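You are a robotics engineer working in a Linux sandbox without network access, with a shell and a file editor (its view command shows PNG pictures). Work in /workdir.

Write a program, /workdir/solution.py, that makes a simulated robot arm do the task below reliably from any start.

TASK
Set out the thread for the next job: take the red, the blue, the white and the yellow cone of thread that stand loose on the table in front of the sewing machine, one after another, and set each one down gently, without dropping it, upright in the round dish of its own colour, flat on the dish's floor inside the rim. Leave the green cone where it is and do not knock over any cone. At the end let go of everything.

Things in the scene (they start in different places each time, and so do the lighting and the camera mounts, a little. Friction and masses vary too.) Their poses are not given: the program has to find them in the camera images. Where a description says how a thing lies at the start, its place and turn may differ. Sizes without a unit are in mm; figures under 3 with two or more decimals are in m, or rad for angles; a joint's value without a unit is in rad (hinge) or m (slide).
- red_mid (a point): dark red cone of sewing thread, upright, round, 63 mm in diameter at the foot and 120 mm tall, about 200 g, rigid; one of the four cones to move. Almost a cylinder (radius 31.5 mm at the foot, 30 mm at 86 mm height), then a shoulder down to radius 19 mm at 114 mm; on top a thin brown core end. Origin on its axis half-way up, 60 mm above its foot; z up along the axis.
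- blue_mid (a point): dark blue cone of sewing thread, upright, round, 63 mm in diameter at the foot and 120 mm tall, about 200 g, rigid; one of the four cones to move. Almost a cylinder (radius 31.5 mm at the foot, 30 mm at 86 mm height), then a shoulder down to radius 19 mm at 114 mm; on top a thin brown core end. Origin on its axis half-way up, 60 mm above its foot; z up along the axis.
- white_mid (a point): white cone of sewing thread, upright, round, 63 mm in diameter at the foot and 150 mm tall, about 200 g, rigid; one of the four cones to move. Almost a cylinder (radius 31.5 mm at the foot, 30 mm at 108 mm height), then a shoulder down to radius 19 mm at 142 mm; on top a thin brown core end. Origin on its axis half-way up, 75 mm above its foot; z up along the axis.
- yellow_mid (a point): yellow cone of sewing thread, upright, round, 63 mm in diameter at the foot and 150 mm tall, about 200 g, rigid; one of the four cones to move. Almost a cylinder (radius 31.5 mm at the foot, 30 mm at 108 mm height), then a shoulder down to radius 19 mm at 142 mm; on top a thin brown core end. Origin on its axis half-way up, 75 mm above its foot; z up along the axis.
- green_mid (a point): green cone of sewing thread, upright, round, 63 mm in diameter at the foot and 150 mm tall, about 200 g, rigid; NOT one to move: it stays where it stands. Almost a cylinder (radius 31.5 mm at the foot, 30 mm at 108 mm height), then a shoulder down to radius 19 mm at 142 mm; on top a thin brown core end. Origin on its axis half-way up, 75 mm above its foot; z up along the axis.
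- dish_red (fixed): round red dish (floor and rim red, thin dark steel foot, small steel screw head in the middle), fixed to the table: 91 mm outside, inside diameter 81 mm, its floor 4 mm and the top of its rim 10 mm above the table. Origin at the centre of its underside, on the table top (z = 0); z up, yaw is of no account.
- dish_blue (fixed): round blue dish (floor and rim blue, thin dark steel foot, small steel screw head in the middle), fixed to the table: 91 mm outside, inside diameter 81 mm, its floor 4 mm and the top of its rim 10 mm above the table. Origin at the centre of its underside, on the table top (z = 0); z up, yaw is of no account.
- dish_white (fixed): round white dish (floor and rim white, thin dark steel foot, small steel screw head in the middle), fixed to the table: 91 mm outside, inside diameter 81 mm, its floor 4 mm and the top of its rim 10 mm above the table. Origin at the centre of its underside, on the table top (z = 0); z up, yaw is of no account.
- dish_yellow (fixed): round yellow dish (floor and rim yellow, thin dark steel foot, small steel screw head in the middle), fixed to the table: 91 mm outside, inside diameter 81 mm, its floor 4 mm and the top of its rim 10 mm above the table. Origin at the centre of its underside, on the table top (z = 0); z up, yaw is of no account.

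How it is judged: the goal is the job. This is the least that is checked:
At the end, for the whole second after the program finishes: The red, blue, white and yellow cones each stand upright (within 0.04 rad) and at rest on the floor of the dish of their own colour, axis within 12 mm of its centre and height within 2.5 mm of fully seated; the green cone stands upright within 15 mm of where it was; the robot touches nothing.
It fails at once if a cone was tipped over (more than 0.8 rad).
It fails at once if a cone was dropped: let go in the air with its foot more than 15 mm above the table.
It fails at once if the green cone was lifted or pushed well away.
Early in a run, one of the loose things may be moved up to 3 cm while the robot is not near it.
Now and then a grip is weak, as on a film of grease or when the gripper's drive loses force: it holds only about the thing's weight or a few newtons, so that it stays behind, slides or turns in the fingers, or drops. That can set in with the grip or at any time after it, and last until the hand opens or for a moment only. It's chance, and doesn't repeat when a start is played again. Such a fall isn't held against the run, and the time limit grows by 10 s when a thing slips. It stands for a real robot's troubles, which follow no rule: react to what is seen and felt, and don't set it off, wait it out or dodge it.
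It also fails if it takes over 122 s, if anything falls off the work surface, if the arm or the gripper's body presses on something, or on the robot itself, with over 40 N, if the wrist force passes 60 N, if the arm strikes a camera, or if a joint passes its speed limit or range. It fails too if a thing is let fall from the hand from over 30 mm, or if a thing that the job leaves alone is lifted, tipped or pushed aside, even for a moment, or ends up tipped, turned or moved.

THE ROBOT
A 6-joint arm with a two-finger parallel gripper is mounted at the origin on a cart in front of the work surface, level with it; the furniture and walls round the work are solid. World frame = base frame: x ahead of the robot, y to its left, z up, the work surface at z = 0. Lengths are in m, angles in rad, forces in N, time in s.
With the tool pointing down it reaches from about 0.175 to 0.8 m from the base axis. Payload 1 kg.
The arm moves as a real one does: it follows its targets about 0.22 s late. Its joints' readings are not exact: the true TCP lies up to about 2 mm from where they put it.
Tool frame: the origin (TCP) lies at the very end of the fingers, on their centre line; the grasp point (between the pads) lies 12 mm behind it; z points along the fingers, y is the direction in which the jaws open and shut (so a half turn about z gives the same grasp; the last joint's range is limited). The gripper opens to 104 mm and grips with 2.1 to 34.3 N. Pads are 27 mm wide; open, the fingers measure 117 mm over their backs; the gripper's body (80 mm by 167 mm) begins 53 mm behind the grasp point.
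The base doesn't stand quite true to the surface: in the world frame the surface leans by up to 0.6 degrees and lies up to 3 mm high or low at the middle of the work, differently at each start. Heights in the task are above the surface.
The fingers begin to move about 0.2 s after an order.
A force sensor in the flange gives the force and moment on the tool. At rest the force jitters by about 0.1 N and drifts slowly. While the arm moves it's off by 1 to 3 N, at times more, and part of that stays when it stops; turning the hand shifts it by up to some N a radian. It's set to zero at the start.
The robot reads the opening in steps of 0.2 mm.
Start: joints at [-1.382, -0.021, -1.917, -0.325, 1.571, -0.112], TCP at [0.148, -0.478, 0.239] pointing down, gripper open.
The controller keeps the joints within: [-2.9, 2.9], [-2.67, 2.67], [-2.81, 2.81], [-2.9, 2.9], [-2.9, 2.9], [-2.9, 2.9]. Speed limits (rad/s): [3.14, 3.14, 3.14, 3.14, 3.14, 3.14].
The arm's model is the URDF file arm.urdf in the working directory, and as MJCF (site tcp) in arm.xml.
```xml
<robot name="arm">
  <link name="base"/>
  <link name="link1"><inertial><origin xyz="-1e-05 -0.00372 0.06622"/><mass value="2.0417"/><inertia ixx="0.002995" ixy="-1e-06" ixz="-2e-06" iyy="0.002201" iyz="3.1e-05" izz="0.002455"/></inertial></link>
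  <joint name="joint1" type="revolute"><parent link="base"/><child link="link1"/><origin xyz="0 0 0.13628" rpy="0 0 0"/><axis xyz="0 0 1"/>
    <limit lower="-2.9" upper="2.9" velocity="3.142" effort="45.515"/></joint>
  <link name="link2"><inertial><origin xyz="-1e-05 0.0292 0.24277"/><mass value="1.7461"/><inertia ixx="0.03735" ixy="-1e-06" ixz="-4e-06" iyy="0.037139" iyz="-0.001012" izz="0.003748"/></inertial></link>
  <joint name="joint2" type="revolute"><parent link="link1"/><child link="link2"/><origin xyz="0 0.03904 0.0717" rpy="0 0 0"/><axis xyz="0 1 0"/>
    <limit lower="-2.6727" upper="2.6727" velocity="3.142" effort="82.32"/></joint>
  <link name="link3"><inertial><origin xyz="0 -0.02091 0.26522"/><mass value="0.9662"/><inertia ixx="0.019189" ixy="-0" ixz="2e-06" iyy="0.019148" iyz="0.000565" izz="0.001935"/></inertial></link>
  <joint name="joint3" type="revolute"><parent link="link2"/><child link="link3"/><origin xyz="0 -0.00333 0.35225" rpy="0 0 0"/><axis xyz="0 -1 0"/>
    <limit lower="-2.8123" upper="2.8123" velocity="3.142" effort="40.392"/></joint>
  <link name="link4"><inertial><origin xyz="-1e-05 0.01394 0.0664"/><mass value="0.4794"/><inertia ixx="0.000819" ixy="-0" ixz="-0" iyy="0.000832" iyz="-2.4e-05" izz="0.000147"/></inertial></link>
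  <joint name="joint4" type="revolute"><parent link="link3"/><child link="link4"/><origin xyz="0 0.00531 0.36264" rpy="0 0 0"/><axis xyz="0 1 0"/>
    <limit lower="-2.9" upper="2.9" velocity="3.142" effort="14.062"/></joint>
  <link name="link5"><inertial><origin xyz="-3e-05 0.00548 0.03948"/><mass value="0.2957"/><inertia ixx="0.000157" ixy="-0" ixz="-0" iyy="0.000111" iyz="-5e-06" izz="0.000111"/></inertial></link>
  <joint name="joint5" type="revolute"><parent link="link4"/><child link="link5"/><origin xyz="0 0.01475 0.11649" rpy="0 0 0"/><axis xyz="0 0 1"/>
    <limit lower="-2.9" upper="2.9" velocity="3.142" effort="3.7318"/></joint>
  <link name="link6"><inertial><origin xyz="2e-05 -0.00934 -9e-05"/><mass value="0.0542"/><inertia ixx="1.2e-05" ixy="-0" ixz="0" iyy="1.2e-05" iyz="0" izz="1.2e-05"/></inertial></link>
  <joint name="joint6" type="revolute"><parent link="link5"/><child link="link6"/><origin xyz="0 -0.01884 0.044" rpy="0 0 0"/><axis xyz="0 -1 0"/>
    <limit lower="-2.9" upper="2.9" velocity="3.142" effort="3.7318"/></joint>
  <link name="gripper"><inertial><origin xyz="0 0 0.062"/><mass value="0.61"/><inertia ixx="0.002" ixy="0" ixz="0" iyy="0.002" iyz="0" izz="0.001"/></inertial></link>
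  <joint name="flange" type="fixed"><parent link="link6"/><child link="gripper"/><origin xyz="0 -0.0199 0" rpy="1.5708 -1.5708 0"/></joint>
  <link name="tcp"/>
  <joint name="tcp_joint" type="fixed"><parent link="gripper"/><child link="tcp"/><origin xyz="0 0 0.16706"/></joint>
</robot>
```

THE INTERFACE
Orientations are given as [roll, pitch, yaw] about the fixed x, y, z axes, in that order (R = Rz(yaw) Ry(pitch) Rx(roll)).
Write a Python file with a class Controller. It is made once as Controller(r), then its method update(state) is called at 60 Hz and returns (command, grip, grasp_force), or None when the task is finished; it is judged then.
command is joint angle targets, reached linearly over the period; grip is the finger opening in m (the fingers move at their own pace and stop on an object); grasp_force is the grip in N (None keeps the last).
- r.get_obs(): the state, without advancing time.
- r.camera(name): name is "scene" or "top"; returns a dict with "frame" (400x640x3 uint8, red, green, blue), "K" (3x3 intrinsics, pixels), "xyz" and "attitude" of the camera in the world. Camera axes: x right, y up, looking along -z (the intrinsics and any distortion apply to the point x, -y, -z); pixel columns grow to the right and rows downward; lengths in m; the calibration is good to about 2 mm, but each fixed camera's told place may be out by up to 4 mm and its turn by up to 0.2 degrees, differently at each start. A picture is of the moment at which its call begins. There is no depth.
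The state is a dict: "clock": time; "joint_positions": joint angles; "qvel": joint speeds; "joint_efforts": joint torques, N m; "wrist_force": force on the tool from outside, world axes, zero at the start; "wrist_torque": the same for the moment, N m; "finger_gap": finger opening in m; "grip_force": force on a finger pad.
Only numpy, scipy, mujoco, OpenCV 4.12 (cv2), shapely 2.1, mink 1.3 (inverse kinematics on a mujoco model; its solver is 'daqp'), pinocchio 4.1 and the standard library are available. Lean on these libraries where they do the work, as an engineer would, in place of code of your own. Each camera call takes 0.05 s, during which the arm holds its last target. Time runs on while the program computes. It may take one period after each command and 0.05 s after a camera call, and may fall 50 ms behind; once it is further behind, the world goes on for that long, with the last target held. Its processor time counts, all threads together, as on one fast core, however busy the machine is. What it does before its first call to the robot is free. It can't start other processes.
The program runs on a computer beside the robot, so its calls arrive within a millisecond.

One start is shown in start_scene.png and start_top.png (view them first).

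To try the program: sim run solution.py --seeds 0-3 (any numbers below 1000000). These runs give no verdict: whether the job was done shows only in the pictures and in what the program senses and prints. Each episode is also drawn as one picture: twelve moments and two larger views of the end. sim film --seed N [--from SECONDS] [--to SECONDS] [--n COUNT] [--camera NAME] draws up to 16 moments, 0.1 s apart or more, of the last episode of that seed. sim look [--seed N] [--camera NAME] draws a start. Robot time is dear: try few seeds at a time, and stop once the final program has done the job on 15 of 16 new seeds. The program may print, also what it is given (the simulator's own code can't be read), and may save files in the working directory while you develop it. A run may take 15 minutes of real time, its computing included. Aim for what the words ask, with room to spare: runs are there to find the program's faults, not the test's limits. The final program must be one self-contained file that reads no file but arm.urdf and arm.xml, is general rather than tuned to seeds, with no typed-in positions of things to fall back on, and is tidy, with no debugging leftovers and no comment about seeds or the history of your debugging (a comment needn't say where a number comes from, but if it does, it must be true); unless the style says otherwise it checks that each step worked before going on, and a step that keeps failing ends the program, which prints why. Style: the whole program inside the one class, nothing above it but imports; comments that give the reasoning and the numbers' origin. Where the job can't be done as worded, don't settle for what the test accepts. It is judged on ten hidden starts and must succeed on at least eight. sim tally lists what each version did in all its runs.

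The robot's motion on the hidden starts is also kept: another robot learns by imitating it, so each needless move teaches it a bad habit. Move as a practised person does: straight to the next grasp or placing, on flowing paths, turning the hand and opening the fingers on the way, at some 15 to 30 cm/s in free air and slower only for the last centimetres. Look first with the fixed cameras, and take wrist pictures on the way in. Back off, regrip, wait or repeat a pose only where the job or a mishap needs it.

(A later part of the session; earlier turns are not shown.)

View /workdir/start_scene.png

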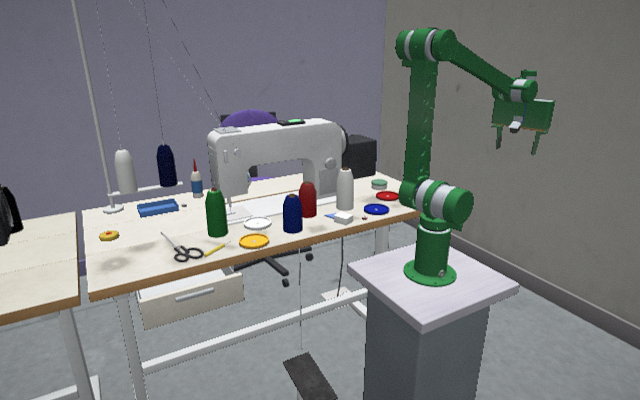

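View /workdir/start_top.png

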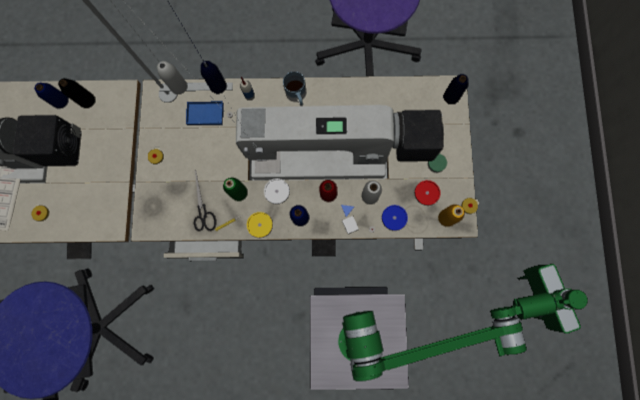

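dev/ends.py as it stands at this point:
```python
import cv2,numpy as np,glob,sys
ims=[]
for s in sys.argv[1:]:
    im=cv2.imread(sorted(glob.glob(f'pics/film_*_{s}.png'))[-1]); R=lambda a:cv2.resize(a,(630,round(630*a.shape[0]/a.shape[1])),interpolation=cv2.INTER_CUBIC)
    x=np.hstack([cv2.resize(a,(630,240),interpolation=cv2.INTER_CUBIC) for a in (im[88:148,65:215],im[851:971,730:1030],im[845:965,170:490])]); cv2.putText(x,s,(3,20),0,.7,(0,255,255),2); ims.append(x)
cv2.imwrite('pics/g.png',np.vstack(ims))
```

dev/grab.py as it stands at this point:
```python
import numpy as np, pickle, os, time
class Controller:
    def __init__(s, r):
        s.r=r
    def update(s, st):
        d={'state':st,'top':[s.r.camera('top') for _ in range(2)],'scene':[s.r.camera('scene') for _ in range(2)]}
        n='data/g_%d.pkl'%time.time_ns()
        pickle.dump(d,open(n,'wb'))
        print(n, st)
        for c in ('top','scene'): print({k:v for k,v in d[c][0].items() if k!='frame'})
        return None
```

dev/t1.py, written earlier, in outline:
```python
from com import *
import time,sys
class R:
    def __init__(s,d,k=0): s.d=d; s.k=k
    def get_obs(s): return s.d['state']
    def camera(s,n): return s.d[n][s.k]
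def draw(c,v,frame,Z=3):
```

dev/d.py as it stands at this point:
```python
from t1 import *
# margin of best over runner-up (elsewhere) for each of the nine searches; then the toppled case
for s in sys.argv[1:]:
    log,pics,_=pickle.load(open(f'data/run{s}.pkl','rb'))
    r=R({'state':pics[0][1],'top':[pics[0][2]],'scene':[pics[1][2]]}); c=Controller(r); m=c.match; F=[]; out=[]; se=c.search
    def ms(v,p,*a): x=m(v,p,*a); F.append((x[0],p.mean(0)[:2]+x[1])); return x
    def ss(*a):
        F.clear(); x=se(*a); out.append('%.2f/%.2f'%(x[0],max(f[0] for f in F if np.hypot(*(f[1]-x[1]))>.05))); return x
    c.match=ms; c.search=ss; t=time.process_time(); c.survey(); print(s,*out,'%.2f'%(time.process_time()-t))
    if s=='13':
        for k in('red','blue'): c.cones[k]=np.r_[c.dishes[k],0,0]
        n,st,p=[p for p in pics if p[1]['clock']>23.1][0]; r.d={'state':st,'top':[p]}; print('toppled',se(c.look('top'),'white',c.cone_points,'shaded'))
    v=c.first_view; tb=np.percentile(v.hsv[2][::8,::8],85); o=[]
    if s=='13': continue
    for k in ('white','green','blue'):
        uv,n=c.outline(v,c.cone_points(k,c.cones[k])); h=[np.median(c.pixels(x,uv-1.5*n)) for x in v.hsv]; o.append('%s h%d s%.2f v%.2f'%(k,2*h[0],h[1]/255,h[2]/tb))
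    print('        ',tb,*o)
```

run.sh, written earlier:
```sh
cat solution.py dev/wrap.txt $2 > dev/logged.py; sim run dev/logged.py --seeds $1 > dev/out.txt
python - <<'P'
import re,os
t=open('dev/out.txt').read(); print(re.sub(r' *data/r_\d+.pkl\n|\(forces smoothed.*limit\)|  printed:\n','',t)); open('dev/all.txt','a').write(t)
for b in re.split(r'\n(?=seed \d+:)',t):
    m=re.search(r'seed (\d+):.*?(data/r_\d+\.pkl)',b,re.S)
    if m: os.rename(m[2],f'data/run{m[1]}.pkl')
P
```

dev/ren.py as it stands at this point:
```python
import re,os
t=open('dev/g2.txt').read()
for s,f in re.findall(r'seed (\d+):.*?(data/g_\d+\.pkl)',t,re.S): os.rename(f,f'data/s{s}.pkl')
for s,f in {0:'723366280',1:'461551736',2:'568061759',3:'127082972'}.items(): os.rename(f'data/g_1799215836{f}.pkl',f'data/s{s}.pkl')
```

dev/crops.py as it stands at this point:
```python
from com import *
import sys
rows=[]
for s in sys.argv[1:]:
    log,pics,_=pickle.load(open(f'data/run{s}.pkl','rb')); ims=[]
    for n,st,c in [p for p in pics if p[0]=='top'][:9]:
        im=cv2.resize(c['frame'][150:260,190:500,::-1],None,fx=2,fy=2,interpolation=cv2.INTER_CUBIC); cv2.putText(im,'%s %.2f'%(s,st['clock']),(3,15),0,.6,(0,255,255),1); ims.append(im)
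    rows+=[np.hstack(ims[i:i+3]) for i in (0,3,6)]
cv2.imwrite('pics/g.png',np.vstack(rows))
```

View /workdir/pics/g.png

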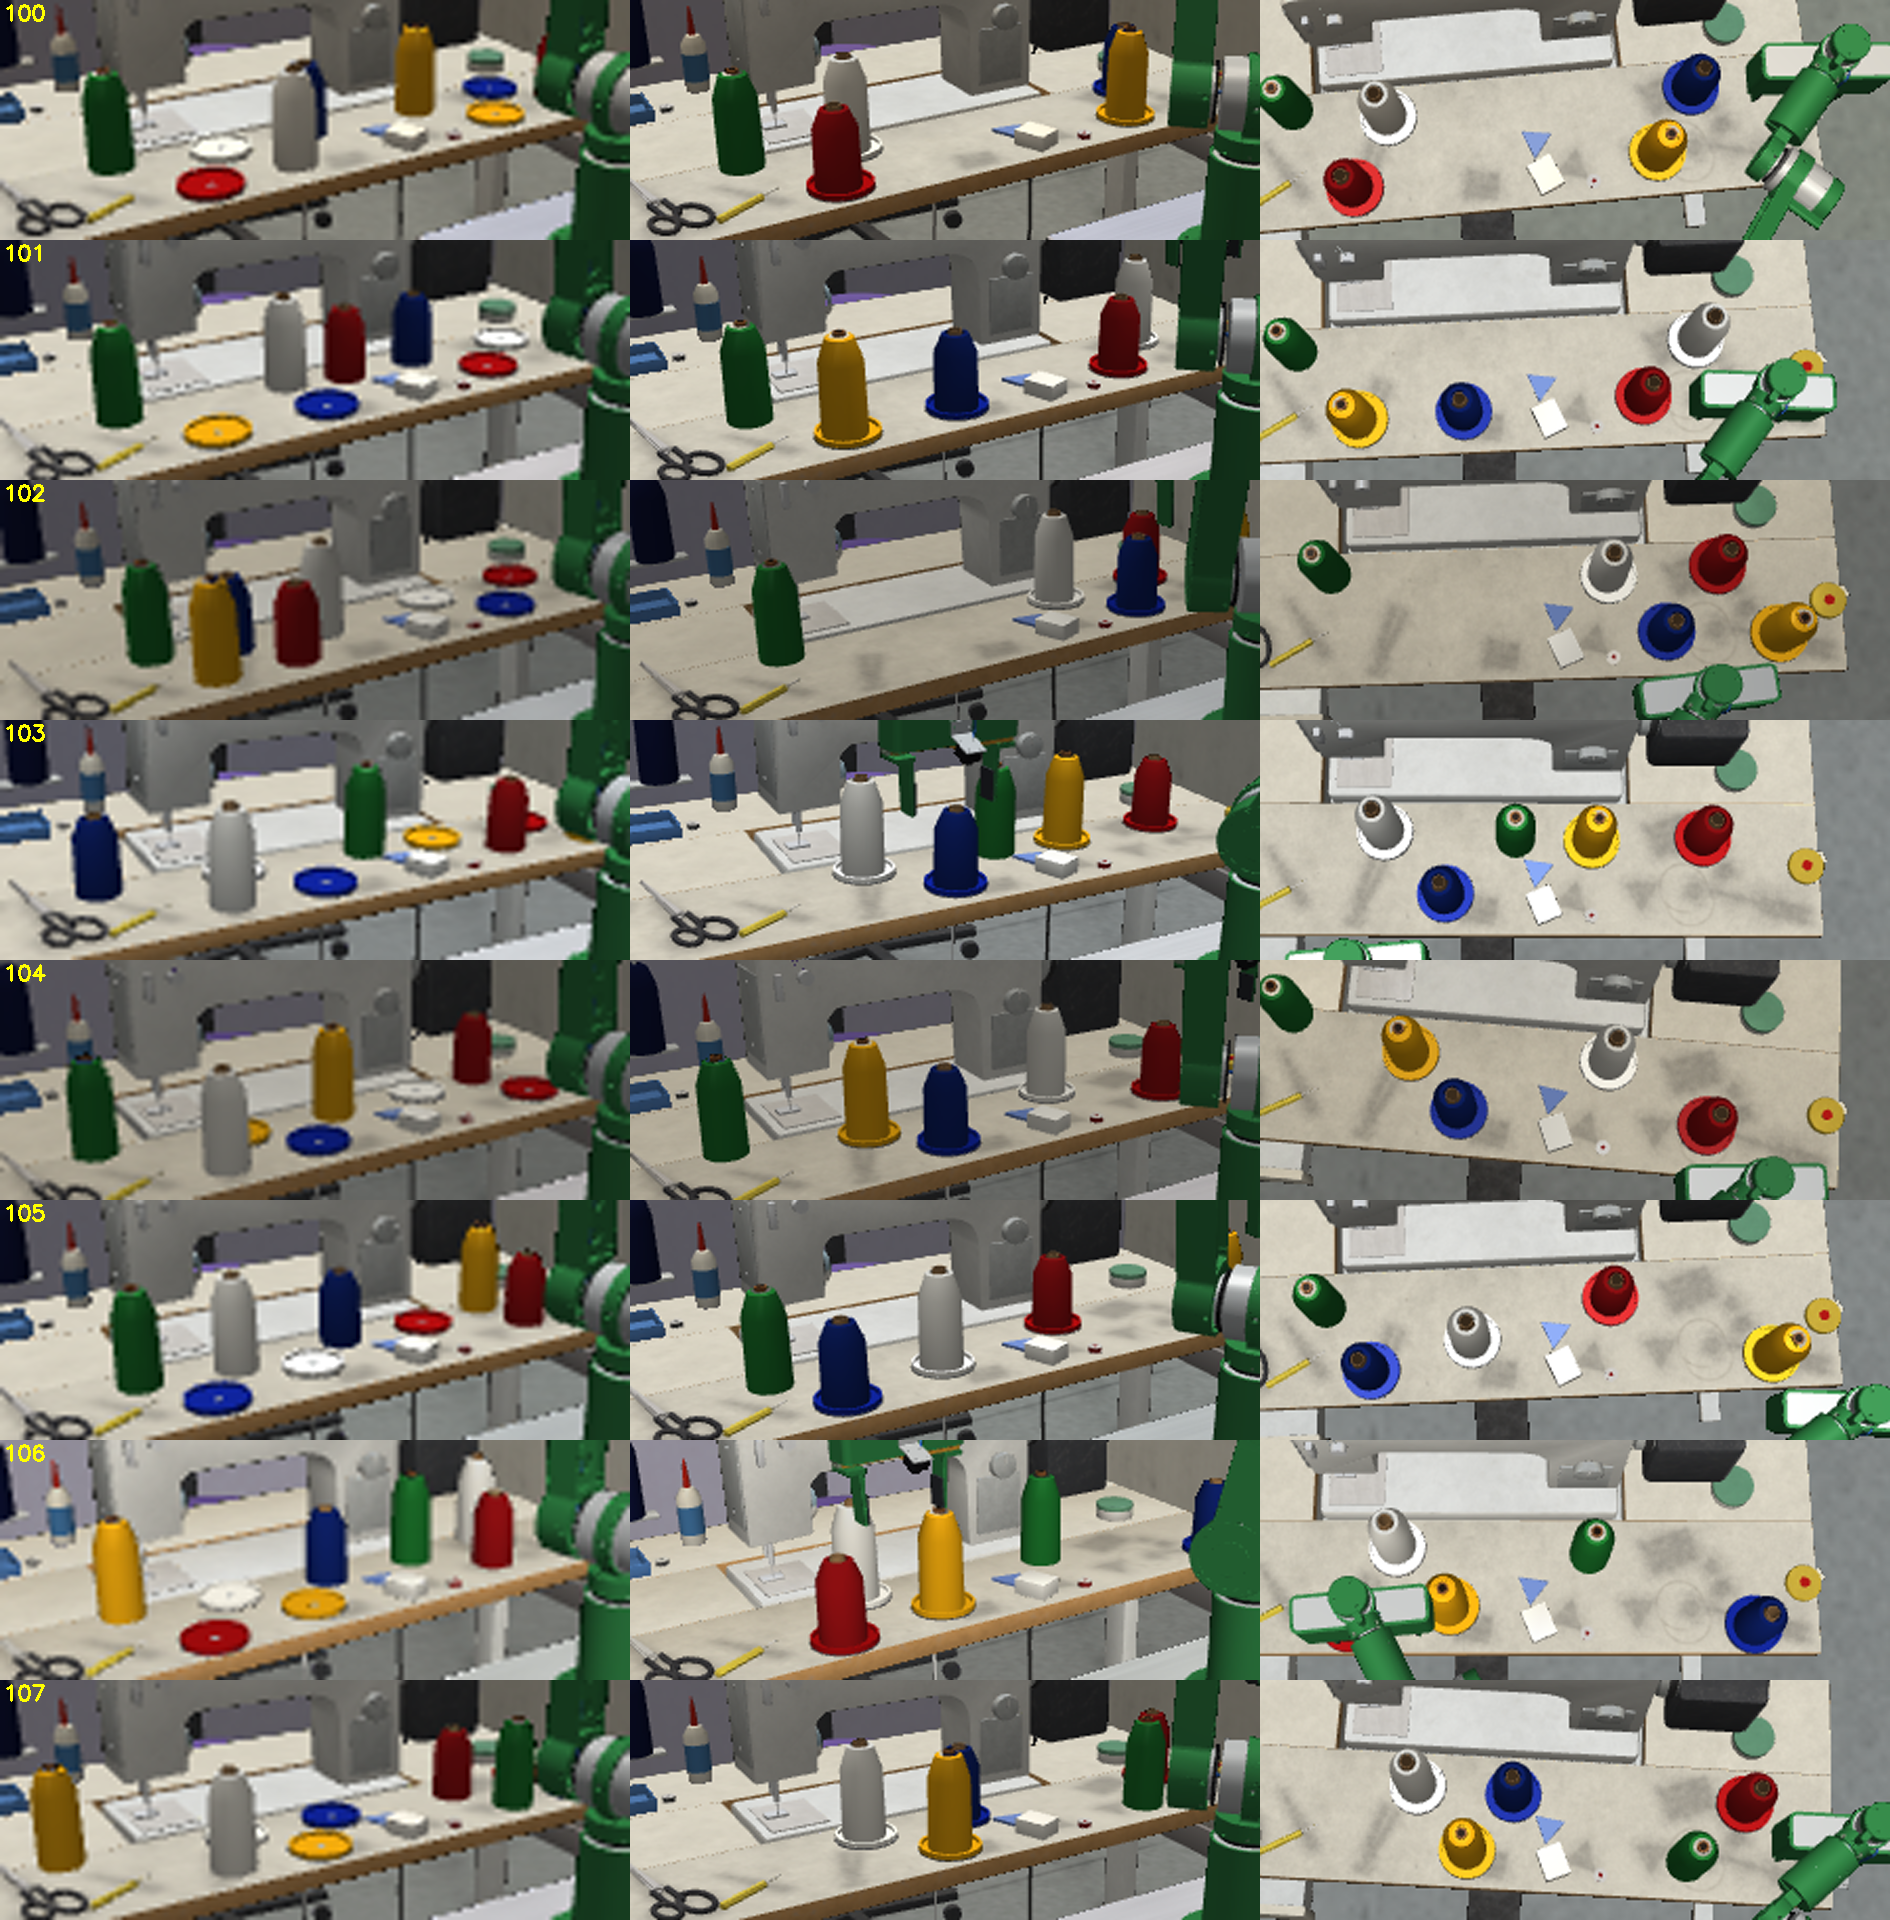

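```bash
cd /workdir; sim run solution.py --seeds 108-115 | sed 's/(forces.*limit)//' | grep -v -e drawn -e printed:; python dev/ends.py $(seq 108 115); sim tally
```

View /workdir/pics/g.png

```text
seed 108: ran (28.22 s, 0.67 s of it while the program computed)
  peaks : {'wrist_N': 4.65, 'joint_speed': 0.27}
    The blue cone: the grip was weak, so it was put back.
    All four cones stand in their dishes.
seed 109: ran (36.4 s, 0.7 s of it while the program computed)
  peaks : {'wrist_N': 5.44, 'joint_speed': 0.37}
    The white cone: it is not flat in its dish.
    All four cones stand in their dishes.
seed 110: ran (2.05 s, 0.65 s of it while the program computed)
  peaks : {'wrist_N': 0.28, 'joint_speed': 0.0}
    Stopped: cannot find the white cone.
seed 111: ran (1.72 s, 0.33 s of it while the program computed)
  peaks : {'wrist_N': 0.28, 'joint_speed': 0.0}
    Stopped: cannot find the white cone.
seed 112: ran (28.97 s, 0.28 s of it while the program computed)
  peaks : {'wrist_N': 4.94, 'joint_speed': 0.35}
    All four cones stand in their dishes.
seed 113: ran (27.68 s, 0.87 s of it while the program computed)
  peaks : {'wrist_N': 5.35, 'joint_speed': 0.33}
    All four cones stand in their dishes.
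seed 114: ran (30.08 s, 0.67 s of it while the program computed)
  peaks : {'wrist_N': 4.8, 'joint_speed': 0.44}
    The yellow cone: the grip was weak, so it was put back.
    All four cones stand in their dishes.
seed 115: ran (27.82 s, 0.34 s of it while the program computed)
  peaks : {'wrist_N': 7.57, 'joint_speed': 0.26}
    All four cones stand in their dishes.
8 run
version 1, dev/grab.py: 12 runs, on seeds 0-11; peak wrist force 0 N, highest fall 0 mm, largest shift of a thing to be left alone 0 mm
version 2, dev/survey.py: 1 runs, on seeds 0; peak wrist force 1 N, highest fall 0 mm, largest shift of a thing to be left alone 0 mm
version 3, dev/logged.py: 1 runs, on seeds 0; peak wrist force 5 N, highest fall 0 mm, largest shift of a thing to be left alone 0 mm
version 4, dev/logged.py: 4 runs, on seeds 1-4; peak wrist force 5 N, highest fall 0 mm, largest shift of a thing to be left alone 0 mm
version 5, dev/logged.py: 4 runs, on seeds 5-8; peak wrist force 7 N, highest fall 0 mm, largest shift of a thing to be left alone 0 mm
version 6, dev/logged.py: 6 runs, on seeds 9-14; peak wrist force 5 N, highest fall 0 mm, largest shift of a thing to be left alone 0 mm
version 7, dev/logged.py: 2 runs, on seeds 13-14; peak wrist force 6 N, highest fall 42 mm, largest shift of a thing to be left alone 151 mm
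version 8, solution.py as it stands: 16 runs, on seeds 100-115; peak wrist force 8 N, highest fall 0 mm, largest shift of a thing to be left alone 0 mm
Traceback (most recent call last):
  File "/workdir/dev/ends.py", line 4, in <module>
    im=cv2.imread(sorted(glob.glob(f'pics/film_*_{s}.png'))[-1]); R=lambda a:cv2.resize(a,(630,round(630*a.shape[0]/a.shape[1])),interpolation=cv2.INTER_CUBIC)
                  ~~~~~~~~~~~~~~~~~~~~~~~~~~~~~~~~~~~~~~~~~^^^^
IndexError: list index out of range
```

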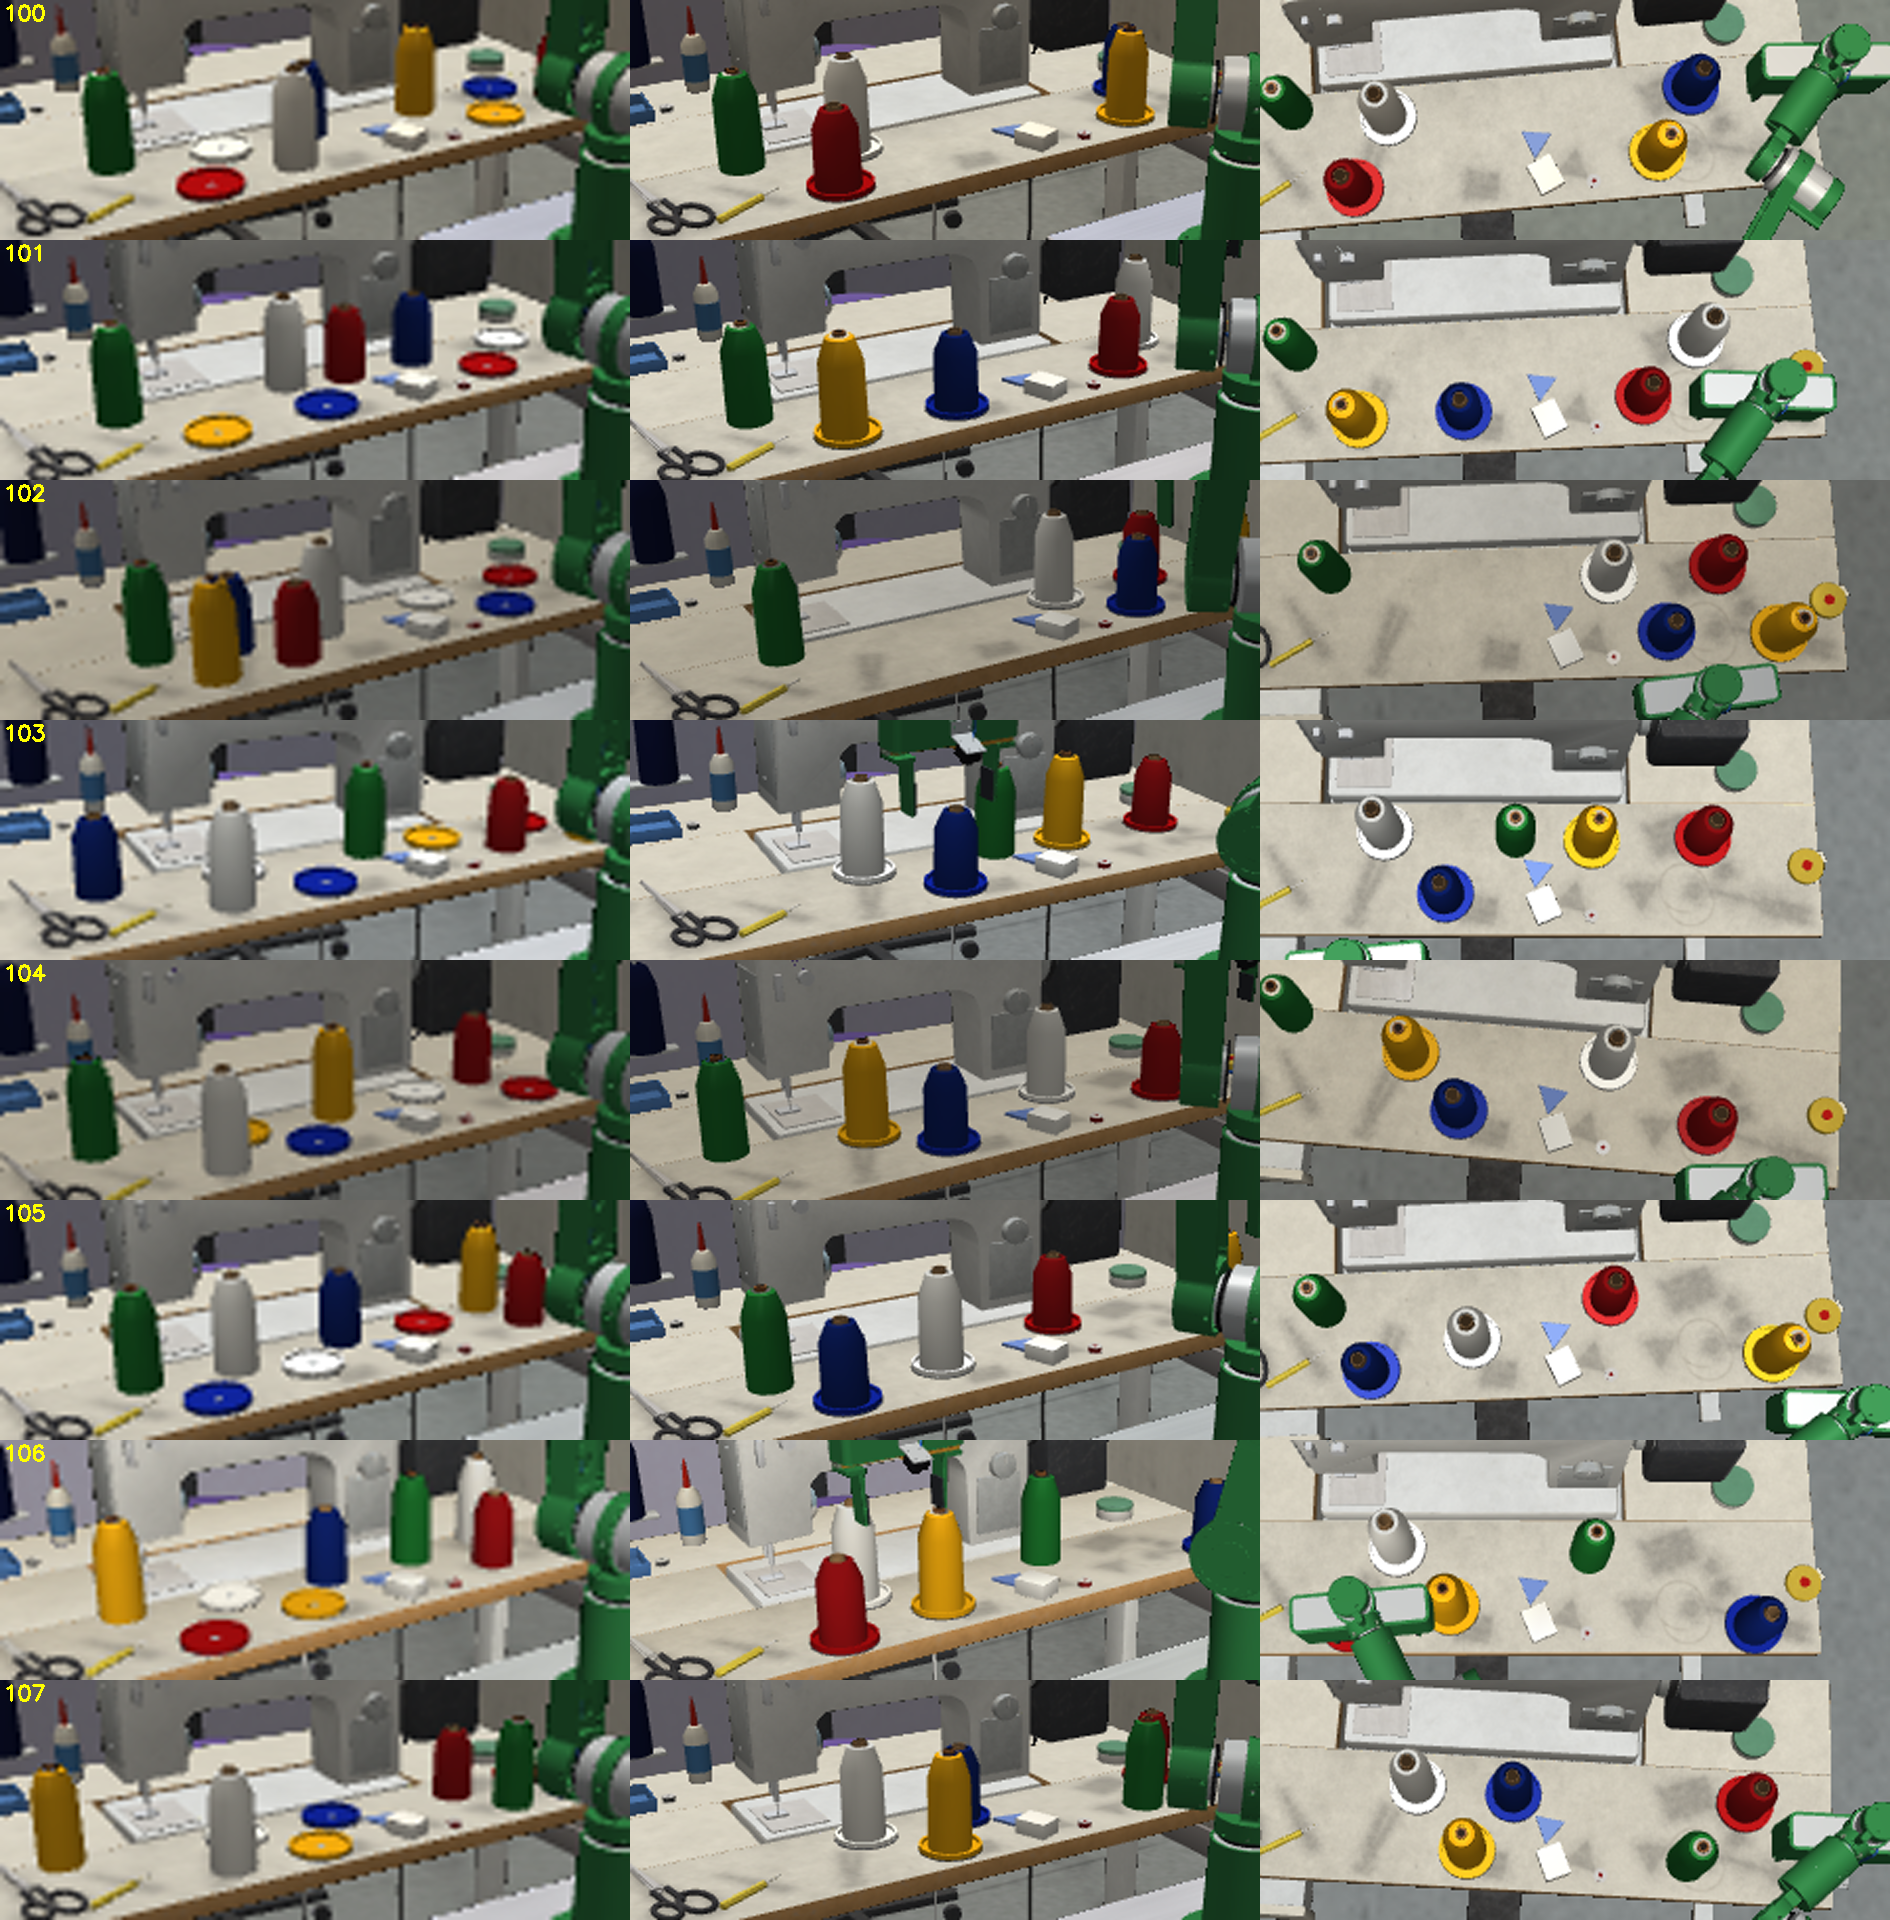

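```bash
cd /workdir; (sim run dev/grab.py --seeds 106; sim run dev/grab.py --seeds 110-111; sim run dev/grab.py --seeds 200-229) > dev/g2.txt; sed -i '$d' dev/ren.py; python dev/ren.py; bash dev/run.sh 109
cat > dev/sv.py <<'E'
from t1 import *
import os
def get(s):
    if os.path.exists(f'data/s{s}.pkl'): return load(s)
    log,pics,_=pickle.load(open(f'data/run{s}.pkl','rb')); return {'state':pics[0][1],'top':[pics[0][2]],'scene':[pics[1][2]]}
ALL=[*range(15),106,109,110,111,*range(200,230)]
def one(s):
    d=get(s); c=Controller(R(d)); m=c.match; F=[]; out=[]; se=c.search; c.require=lambda *a:None
    def ms(v,p,*a): x=m(v,p,*a); F.append((x[0],p.mean(0)[:2]+x[1])); return x
    def ss(*a):
        F.clear(); x=se(*a); out.append((x[0],max(f[0] for f in F if np.hypot(*(f[1]-x[1]))>.05))); return x
    c.match=ms; c.search=ss; c.survey()
    return np.array(out),draw(c,c.first_view,d['top'][0]['frame'])[450:780,570:1500]
if __name__=='__main__':
    from multiprocessing import Pool
    A=Pool(4).map(one,ALL); S=np.array([a[0] for a in A]); print(S[...,0].min(0).round(2),S[...,1].max(0).round(2),sep='\n')
    o=(S[...,0]-S[...,1]).min(1).argsort()[:8]
    for i in o: print(ALL[i],*['%.2f/%.2f'%tuple(x) for x in S[i]]); cv2.putText(A[i][1],str(ALL[i]),(3,20),0,.7,(0,255,255),2)
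    cv2.imwrite('pics/g.png',np.vstack([np.hstack([A[i][1] for i in o[k:k+2]]) for k in (0,2,4,6)]))
E
OMP_NUM_THREADS=1 python dev/sv.py
```

View /workdir/pics/g.png

```text
seed 109: ran (36.97 s, 0.87 s of it while the program computed)
  peaks : {'wrist_N': 5.65, 'joint_speed': 0.37}
    The white cone: it is not flat in its dish.
    All four cones stand in their dishes.
    0.00 plane [-1.2  3.8 -7.2]
    3.74 track white MOVED [28.  7.  0.  0.]
    5.92 align [-3.7  1.9]
    9.07 hold red dz 0.7 yaw 0.79
    15.39 hold white dz 1.3 yaw 0.61
    15.51 track red CHECK [ 2.1 -3.4  0.   0. ]
    17.88 align [-1.   2.5]
    22.39 hold yellow dz -0.8 yaw 0.26
    22.51 track white CHECK [  1.6  -8.4 -36.5  68.8]
    24.94 align [ 1.2 -3.2]
    25.04 track white MOVED [ 0.1  0.   2.2 -6.4]
    29.06 hold blue dz 1.3 yaw 0.26
    29.18 track yellow CHECK [-1.   4.1  0.   0. ]
    30.24 track white MOVED [ 0.  -0.  -2.7 -0.1]
    31.76 align [-0.3  3.4]
    31.88 track blue CHECK [ 1.8 -4.8  0.   0. ]
    33.76 hold white dz 0.2 yaw 0.26
    35.59 track white CHECK [ 1.8 -4.3  0.   0. ]
seed 109 drawn, picture: /workdir/pics/film_80_109.png
1 run

[0.99 0.95 0.82 0.95 0.97 0.84 0.34 0.   0.6 ]
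[0.59 0.53 0.74 0.57 0.08 0.41 0.42 0.17 0.88]
217 1.00/0.44 1.00/0.10 1.00/0.60 1.00/0.50 1.00/0.00 0.92/0.38 0.97/0.31 0.00/0.00 0.91/0.88
205 1.00/0.50 1.00/0.47 0.87/0.66 1.00/0.56 1.00/0.00 1.00/0.37 1.00/0.41 1.00/0.00 0.63/0.57
111 1.00/0.53 1.00/0.50 1.00/0.68 1.00/0.47 1.00/0.00 1.00/0.41 1.00/0.38 1.00/0.00 0.60/0.53
110 1.00/0.47 1.00/0.43 0.91/0.58 1.00/0.47 1.00/0.00 0.98/0.37 0.97/0.41 0.97/0.00 0.62/0.54
212 1.00/0.44 1.00/0.32 0.97/0.60 1.00/0.52 1.00/0.00 1.00/0.38 0.47/0.38 0.53/0.00 0.89/0.62
220 1.00/0.56 1.00/0.31 1.00/0.72 1.00/0.50 1.00/0.00 0.91/0.39 0.34/0.22 0.56/0.00 0.87/0.64
227 1.00/0.47 1.00/0.45 1.00/0.63 1.00/0.53 1.00/0.00 1.00/0.38 0.94/0.38 0.97/0.00 0.85/0.65
209 1.00/0.44 1.00/0.41 0.82/0.62 1.00/0.53 1.00/0.00 1.00/0.38 0.88/0.38 0.88/0.00 0.87/0.59
```

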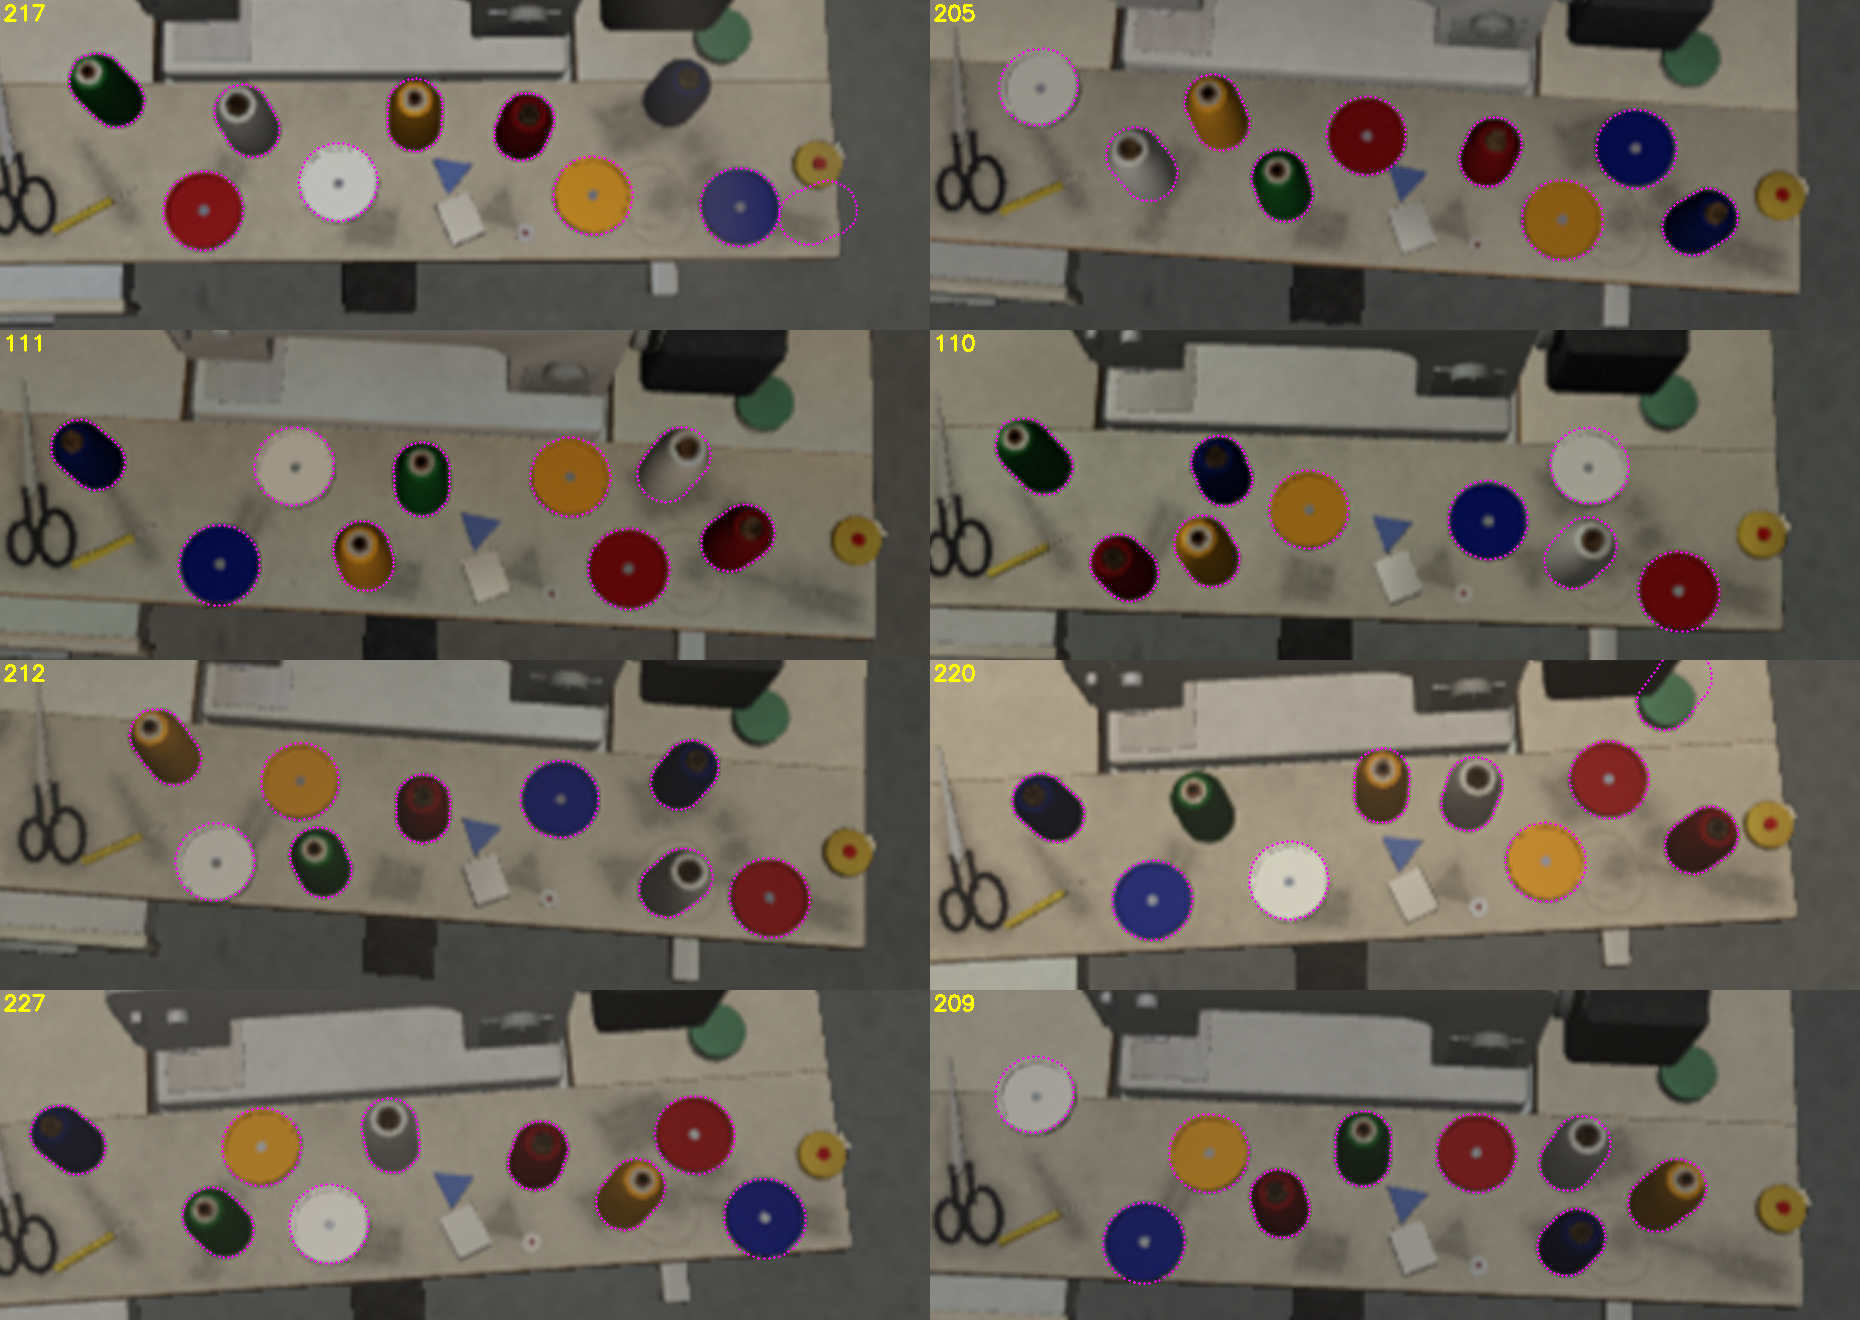

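```bash
cd /workdir; cp solution.py dev/v8.py; cat > dev/d.py <<'E'
from sv import *
import re
from scipy.optimize import least_squares
X=[]
for s in (9,10,11,12,109,1,3,4,7,8):
    log,pics,notes=pickle.load(open(f'data/run{s}.pkl','rb')); r=R(get(s)); r.d={'state':pics[0][1],'top':[pics[0][2]],'scene':[pics[1][2]]}; c=Controller(r); c.survey()
    v=c.first_view; p=c.cones['white']; sh=lambda x:c.revolve([(x[2],.142),(x[2],.15)])+[x[0],x[1],c.table_z(p)]
    e=c.edges(v,sh([*p[:2],.013]),'shaded',None,2.); f=least_squares(lambda x:c.misfit(v,sh(x),e),[*p[:2],.013],loss='cauchy',f_scale=.4); print(s,'core',((f.x-[*p[:2],0])*1e3).round(1),len(e[0]))
    for k in c.JOB:
        T=[l[0]['clock'] for l in log if l[3]==k]; T=[t for t in T if t>T[-1]-6]
        for n,st,p in ([p for p in pics if p[1]['clock']<T[0]][-1],[p for p in pics if p[1]['clock']>T[-1]][0]):
            r.d={'state':st,'top':[p]}; a=c.dishes['red'].copy(); c.align(c.look('top'))
        chk=[n for n in notes if f'{k} CHECK' in n][-1]; X.append(np.r_[(a-c.dishes['red'])*1e3,[float(x) for x in re.findall(r'-?\d+\.\d*',chk.split('[')[1])[:2]]])
X=np.array(X); print('corr',np.corrcoef(X[:,0],X[:,2])[0,1],np.corrcoef(X[:,1],X[:,3])[0,1]); print('now',X[:,2:].mean(0),X[:,2:].std(0),'with look at dish',(X[:,2:]-X[:,:2]).mean(0),(X[:,2:]-X[:,:2]).std(0))
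E
OMP_NUM_THREADS=1 python dev/d.py; sed -n '/-- seeing/,$p' solution.py
```

```text
9 core [-0.5  1.2 11.8] 48
10 core [-0.7 -0.6 11.4] 48
11 core [-1.8 -1.  11.6] 48
12 core [-2.2 -0.8 11.6] 48
109 core [-1.9  0.6 11.6] 48
1 core [-1.   0.9 11.8] 48
3 core [-1.7 -0.8 11.6] 48
4 core [-0.6  0.1 11.8] 48
7 core [-1.8  1.1 11.5] 48
8 core [-1.2  0.1 11.7] 48
corr 0.7110053119123296 0.6563831231524002
now [1.0875 0.245 ] [1.1654 2.5325] with look at dish [1.1624 0.1996] [0.8216 2.0931]
    # ------------------------------------------------------------------ seeing

    def look(self, name):
        joints = self.r.get_obs()["joint_positions"]
        shot = self.r.camera(name)
        rgb = shot["frame"]
        red, green, blue = cv2.split(rgb)
        mean = (red.astype(np.float32) + green + blue) / 3
        least = cv2.min(cv2.min(red, green), blue).astype(np.float32)
        # For each kind of thing, a picture in which it is darker than what surrounds it.
        tones = {"shaded": mean, "coloured": least, "light": -least}
        return SimpleNamespace(
            name=name, joints=joints, K=shot["K"], xyz=shot["xyz"],
            axes=Rotation.from_euler("xyz", shot["attitude"]).as_matrix() * [1, -1, -1],
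            tones=tones, hsv=cv2.split(cv2.cvtColor(rgb, cv2.COLOR_RGB2HSV)),
            arm=[self.link_points(joints, *box) for box in self.LINK_BOXES])

    def project(self, view, points):
        fix = self.camera_fix[view.name]
        rays = (points - view.xyz - fix[:3]) @ (cv2.Rodrigues(fix[3:])[0] @ view.axes @ view.K.T)
        return rays[..., :2] / rays[..., 2:]

    @staticmethod
    def pixels(image, uv):
        at = np.rint(uv).astype(int)
        return image[at[..., 1].clip(0, image.shape[0] - 1), at[..., 0].clip(0, image.shape[1] - 1)]

    def outline(self, view, points, count=48):
        """Evenly spaced pixels on a convex thing's outline, and their outward normals."""
        hull = cv2.convexHull(self.project(view, points).astype(np.float32))[:, 0].astype(float)
        sides = np.roll(hull, -1, axis=0) - hull
        lengths = np.hypot(*sides.T)
        ends = np.cumsum(lengths)
        along = (np.arange(count) + 0.5) / count * ends[-1]
        i = np.searchsorted(ends, along)
        tangent = sides[i] / lengths[i, None]
        uv = hull[i] + sides[i] - tangent * (ends[i] - along)[:, None]
        return uv, tangent[:, ::-1] * [1, -1]

    def in_sight(self, view, xy, colour=None):
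        """Mask of the pixels in which neither the arm nor another cone hides a thing at xy."""
        distance = np.hypot(*(xy[:2] - view.xyz[:2]))
        nearer = [self.cone_points(c, pose) for c, pose in self.cones.items()
                  if c != colour and np.hypot(*(pose[:2] - view.xyz[:2])) < distance]
        hidden = self.cover(view, view.arm + nearer)
        return cv2.dilate(hidden, np.ones((5, 5), np.uint8)) == 0

    def cover(self, view, things):
        """Mask of the pixels that some convex things take up."""
        mask = np.zeros_like(view.hsv[0])
        for points in things:
            corners = np.rint(self.project(view, points)).astype(np.int32)
            cv2.fillConvexPoly(mask, cv2.convexHull(corners), 1)
        return mask

    def colour_mask(self, view, colour):
        """Pixels of this colour that are neither another cone's nor the bare dish's."""
        hue, saturation, value = view.hsv
        table = np.percentile(value[::8, ::8], 85)      # the table is the brightest large area

        def tinted(name):
            middle, least = self.HUE[name]
            off = cv2.absdiff(hue, middle / 2)      # OpenCV counts hue in steps of 2 degrees
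            return (saturation > round(255 * least)) & ((off < 12) | (off > 180 - 12))

        # The white cone's shaded side is a mid grey that takes on the light's tint, and dark
        # cones can look washed out: a faint tint counts as colour only where it is dark.
        faint = saturation < round(255 * 0.2)
        if colour == "white":
            mask = faint | ~np.any([tinted(name) for name in self.HUE], axis=0)
            mask &= value > round(0.27 * table)
        else:
            mask = tinted(colour) & ~(faint & (value > round(0.4 * table)))
        others = [self.cone_points(c, pose) for c, pose in self.cones.items()
                  if c != colour and c not in self.unchecked - self.delivered]
        mask &= self.cover(view, others) == 0
        if colour in self.dishes:
            dish = self.cover(view, [self.dish_points(colour, self.dishes[colour])])
            change = cv2.absdiff(view.tones["shaded"], self.first_view.tones["shaded"])
            mask &= (dish == 0) | (change > 8)
        return mask

    def match(self, view, points, tone, coloured, sight, reach):
        """Slide an outline over the table; return the best share that fits, and its shift.

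        A piece of outline fits if the colour is right just inside it and the brightness steps
        the right way across it. The grid's 3 mm are about a pixel.
        """
        uv, normal = self.outline(view, points, 32)
        steps = np.arange(-reach, reach + 1e-6, 0.003)
        shifts = np.stack(np.meshgrid(steps, steps, [0.0]), -1).reshape(-1, 3)
        centre = points.mean(0)
        moves = self.project(view, centre + shifts) - self.project(view, centre)
        likely = self.pixels(coloured, (uv - 2 * normal)[::4] + moves[:, None]).sum(1) >= 3
        if not likely.any():
            return 0.0, np.zeros(2)
        uv = uv + moves[likely, None]
        inner, outer = uv - 1.5 * normal, uv + 1.5 * normal
        step = self.pixels(view.tones[tone], outer) - self.pixels(view.tones[tone], inner)
        seen = self.pixels(sight, uv)
        fits = np.clip(step / 20, 0, 1) * self.pixels(coloured, inner)
        # Less than half an outline is too little evidence for a full score.
        score = (fits * seen).sum(1) / np.maximum(seen.sum(1), len(normal) / 2)
        best = shifts[likely][score > score.max() - 0.01, :2]
        nearest = best[np.hypot(*best.T).argmin()]
        return score.max(), best[np.hypot(*(best - nearest).T) < 0.007].mean(0)

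    def edges(self, view, points, tone, sight, reach):
        """Sub-pixel edges near an outline, as lines: their normals and distances."""
        uv, normal = self.outline(view, points)
        across = np.arange(-reach - 0.5, reach + 0.6, 0.25)
        at = (uv[:, None] + normal[:, None] * across[:, None]).astype(np.float32)
        profile = cv2.remap(view.tones[tone], at[..., 0], at[..., 1], cv2.INTER_CUBIC)
        slope = profile[:, 4:] - profile[:, :-4]
        across = across[2:-2]
        peak, strength = across[slope.argmax(1)], slope.max(1)
        weight = (slope - 0.6 * strength[:, None]).clip(0) * (abs(across - peak[:, None]) <= 1)
        offset = weight @ across / (weight.sum(1) + 1e-9)
        good = (strength > 8) & (abs(peak) < reach)         # 8 grey levels: clear of the noise
        if sight is not None:
            good &= self.pixels(sight, uv)
        return normal[good], ((uv * normal).sum(1) + offset)[good]

    def misfit(self, view, points, edges):
        """Pixels by which a convex thing's outline reaches beyond each edge."""
        normal, distance = edges
        return (self.project(view, points) @ normal.T).max(0) - distance

    def search(self, view, colour, shape, tone):
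        """Best place for shape(colour, xy) on the table in front of the machine."""
        coloured = self.colour_mask(view, colour)
        sight = self.in_sight(view, view.xyz)
        found = []
        # Within a tile of 9 cm the outline changes by less than a pixel.
        for tile in itertools.product(np.arange(self.TABLE_FRONT + 0.045, self.MACHINE_FRONT, 0.09),
                                      np.arange(self.TABLE_RIGHT + 0.045, self.TABLE_LEFT, 0.09)):
            tile = np.array(tile)
            score, shift = self.match(view, shape(colour, tile), tone, coloured, sight, 0.048)
            found.append((score, tile + shift))
        return max(found, key=lambda f: f[0])

    def survey(self):
        """Find every dish and cone, then correct the cameras and the table's plane."""
        top, scene = self.look("top"), self.look("scene")
        self.first_view = top
        for colour, tone in self.DISH_TONE.items():
            score, self.dishes[colour] = self.search(top, colour, self.dish_points, tone)
            self.require(score > 0.75, f"cannot find the {colour} dish")
        for colour in (*self.HUE, "white"):     # the least distinctive last, among what is left
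            score, xy = self.search(top, colour, self.cone_points, "shaded")
            self.require(score > 0.65, f"cannot find the {colour} cone")
            self.cones[colour] = np.r_[xy, 0, 0]
        self.middle = np.mean(list(self.dishes.values()), axis=0)
        for reach in (3.5, 2.0):    # pixels: first as far as the cameras may be out
            self.adjust(top, scene, reach)

    def adjust(self, top, scene, reach):
        """Fit both cameras, the table and all things together to the edges seen.

        As told, the top camera may be out by 9 mm on the table, which is all the play a cone
        has in its dish. The hand, whose place the joints give, ties the cameras to the robot.
        """
        things = [(self.dish_points, c, xy, self.DISH_TONE[c]) for c, xy in self.dishes.items()]
        things += [(self.cone_points, c, pose[:2], "shaded") for c, pose in self.cones.items()]
        sightings = []
        for shape, colour, xy, tone in things:
            # From the side, white things are lost against the table and the machine.
            views = [top] if colour == "white" else [top, scene]
            points = shape(colour, xy)
            sightings.append([(v, self.edges(v, points, tone, self.in_sight(v, xy), reach))
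                              for v in views])
        hand = []
        for view, box, tone in ((top, self.HAND_PLATE, "light"),
                                (scene, self.HAND_BODY, "coloured")):
            points = self.link_points(view.joints, "gripper", *box)
            hand.append((view, points, self.edges(view, points, tone, None, reach)))
        # Standard deviations are the task's bounds over the root of 3; the things are free.
        spread = np.r_[np.tile(np.repeat([0.0023, 0.002], 3), 2), 0.0018, 0.005, 0.005,
                       np.full(2 * len(things), 0.05)]

        def store(values):
            self.camera_fix = {"top": values[:6], "scene": values[6:12]}
            self.plane = values[12:15]
            for thing, xy in zip(things, values[15:].reshape(-1, 2)):
                thing[2][:] = xy

        def misfits(values):
            store(values)
            errors = [self.misfit(*sighting) for sighting in hand]
            for (shape, colour, xy, _), seen in zip(things, sightings):
                points = shape(colour, xy)
                errors += [self.misfit(view, points, edges) for view, edges in seen]
            return np.concatenate(errors)

        places = np.ravel([thing[2] for thing in things])
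        start = np.r_[self.camera_fix["top"], self.camera_fix["scene"], self.plane, places]
        prior = np.r_[np.zeros(15), places]
        # Over a few pixels the problem is linear, so one Jacobian serves every reweighting.
        jacobian, base = approx_fprime(start, misfits, 1e-5), misfits(start)
        step = np.zeros_like(start)
        for scale in (3.0, 1.5, 0.8, 0.5, 0.4, 0.4):        # pixels; stray edges fade out
            weight = 1 / (1 + ((base + jacobian @ step) / scale) ** 2) / 0.6
            step = np.linalg.lstsq(np.vstack([jacobian * weight[:, None], np.diag(1 / spread)]),
                                   np.r_[-base * weight, (prior - start) / spread], rcond=None)[0]
        store(start + step)

    def align(self, view):
        """Shift all that was seen so that the hand, now at the work, appears where it is."""
        plate = self.link_points(view.joints, "gripper", *self.HAND_PLATE)
        edges = self.edges(view, plate, "light", None, 2.5)
        fit = least_squares(lambda xy: self.misfit(view, plate + [*xy, 0], edges), np.zeros(2),
                            loss="cauchy", f_scale=0.4, x_scale=0.003, ftol=1e-3)
        normals = edges[0][abs(fit.fun) < 0.6]
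        if np.linalg.eigvalsh(normals.T @ normals)[0] < 3:      # too few edges in one direction
            return
        for values in (*self.camera_fix.values(), *self.dishes.values(), *self.cones.values()):
            values[:2] -= fit.x

    def glance(self, align=False):
        """Take a picture from above and update every cone that is in sight."""
        # A picture holds the target for three periods; running ahead keeps the pace even.
        self.stride = 3
        yield
        view = self.look("top")
        self.stride = 2
        if align:
            self.align(view)
        for colour in self.cones:
            self.track(view, colour, self.cones[colour])
            yield

    def track(self, view, colour, pose):
        """Look for a cone within 4 cm of a pose, and note where it is if it is plainly seen."""
        sight = self.in_sight(view, pose, colour)
        score, shift = self.match(view, self.cone_points(colour, pose), "shaded",
                                  self.colour_mask(view, colour), sight, 0.042)
        if score < 0.7:
            return
        pose = pose + [*shift, 0, 0]
        edges = self.edges(view, self.cone_points(colour, pose), "shaded", sight, 2.5)

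        def fit(start):
            return least_squares(lambda p: self.misfit(view, self.cone_points(colour, p), edges),
                                 start, loss="cauchy", f_scale=0.5, x_scale="jac", ftol=1e-3).x

        if len(edges[0]) < 34:      # of 48: partly hidden, so believe nothing but a plain shift
            if len(edges[0]) >= 18 and np.hypot(*shift) > 0.008:
                self.cones[colour] = np.r_[fit(pose[:2]), 0, 0]
            return
        self.cones[colour] = np.r_[fit(pose[:2]), 0, 0]
        if colour in self.unchecked or pose[2:].any():      # only a handled cone can lean
            pose = fit(pose)
            # One side on a dish's rim makes a lean of 0.1 rad or more; less is the fit's error.
            clear_of_rim = np.hypot(*(pose[:2] - self.dishes[colour])) < 0.006
            if np.hypot(*pose[2:]) > 0.07 and not clear_of_rim:
                self.cones[colour] = pose
        self.unchecked.discard(colour)
```

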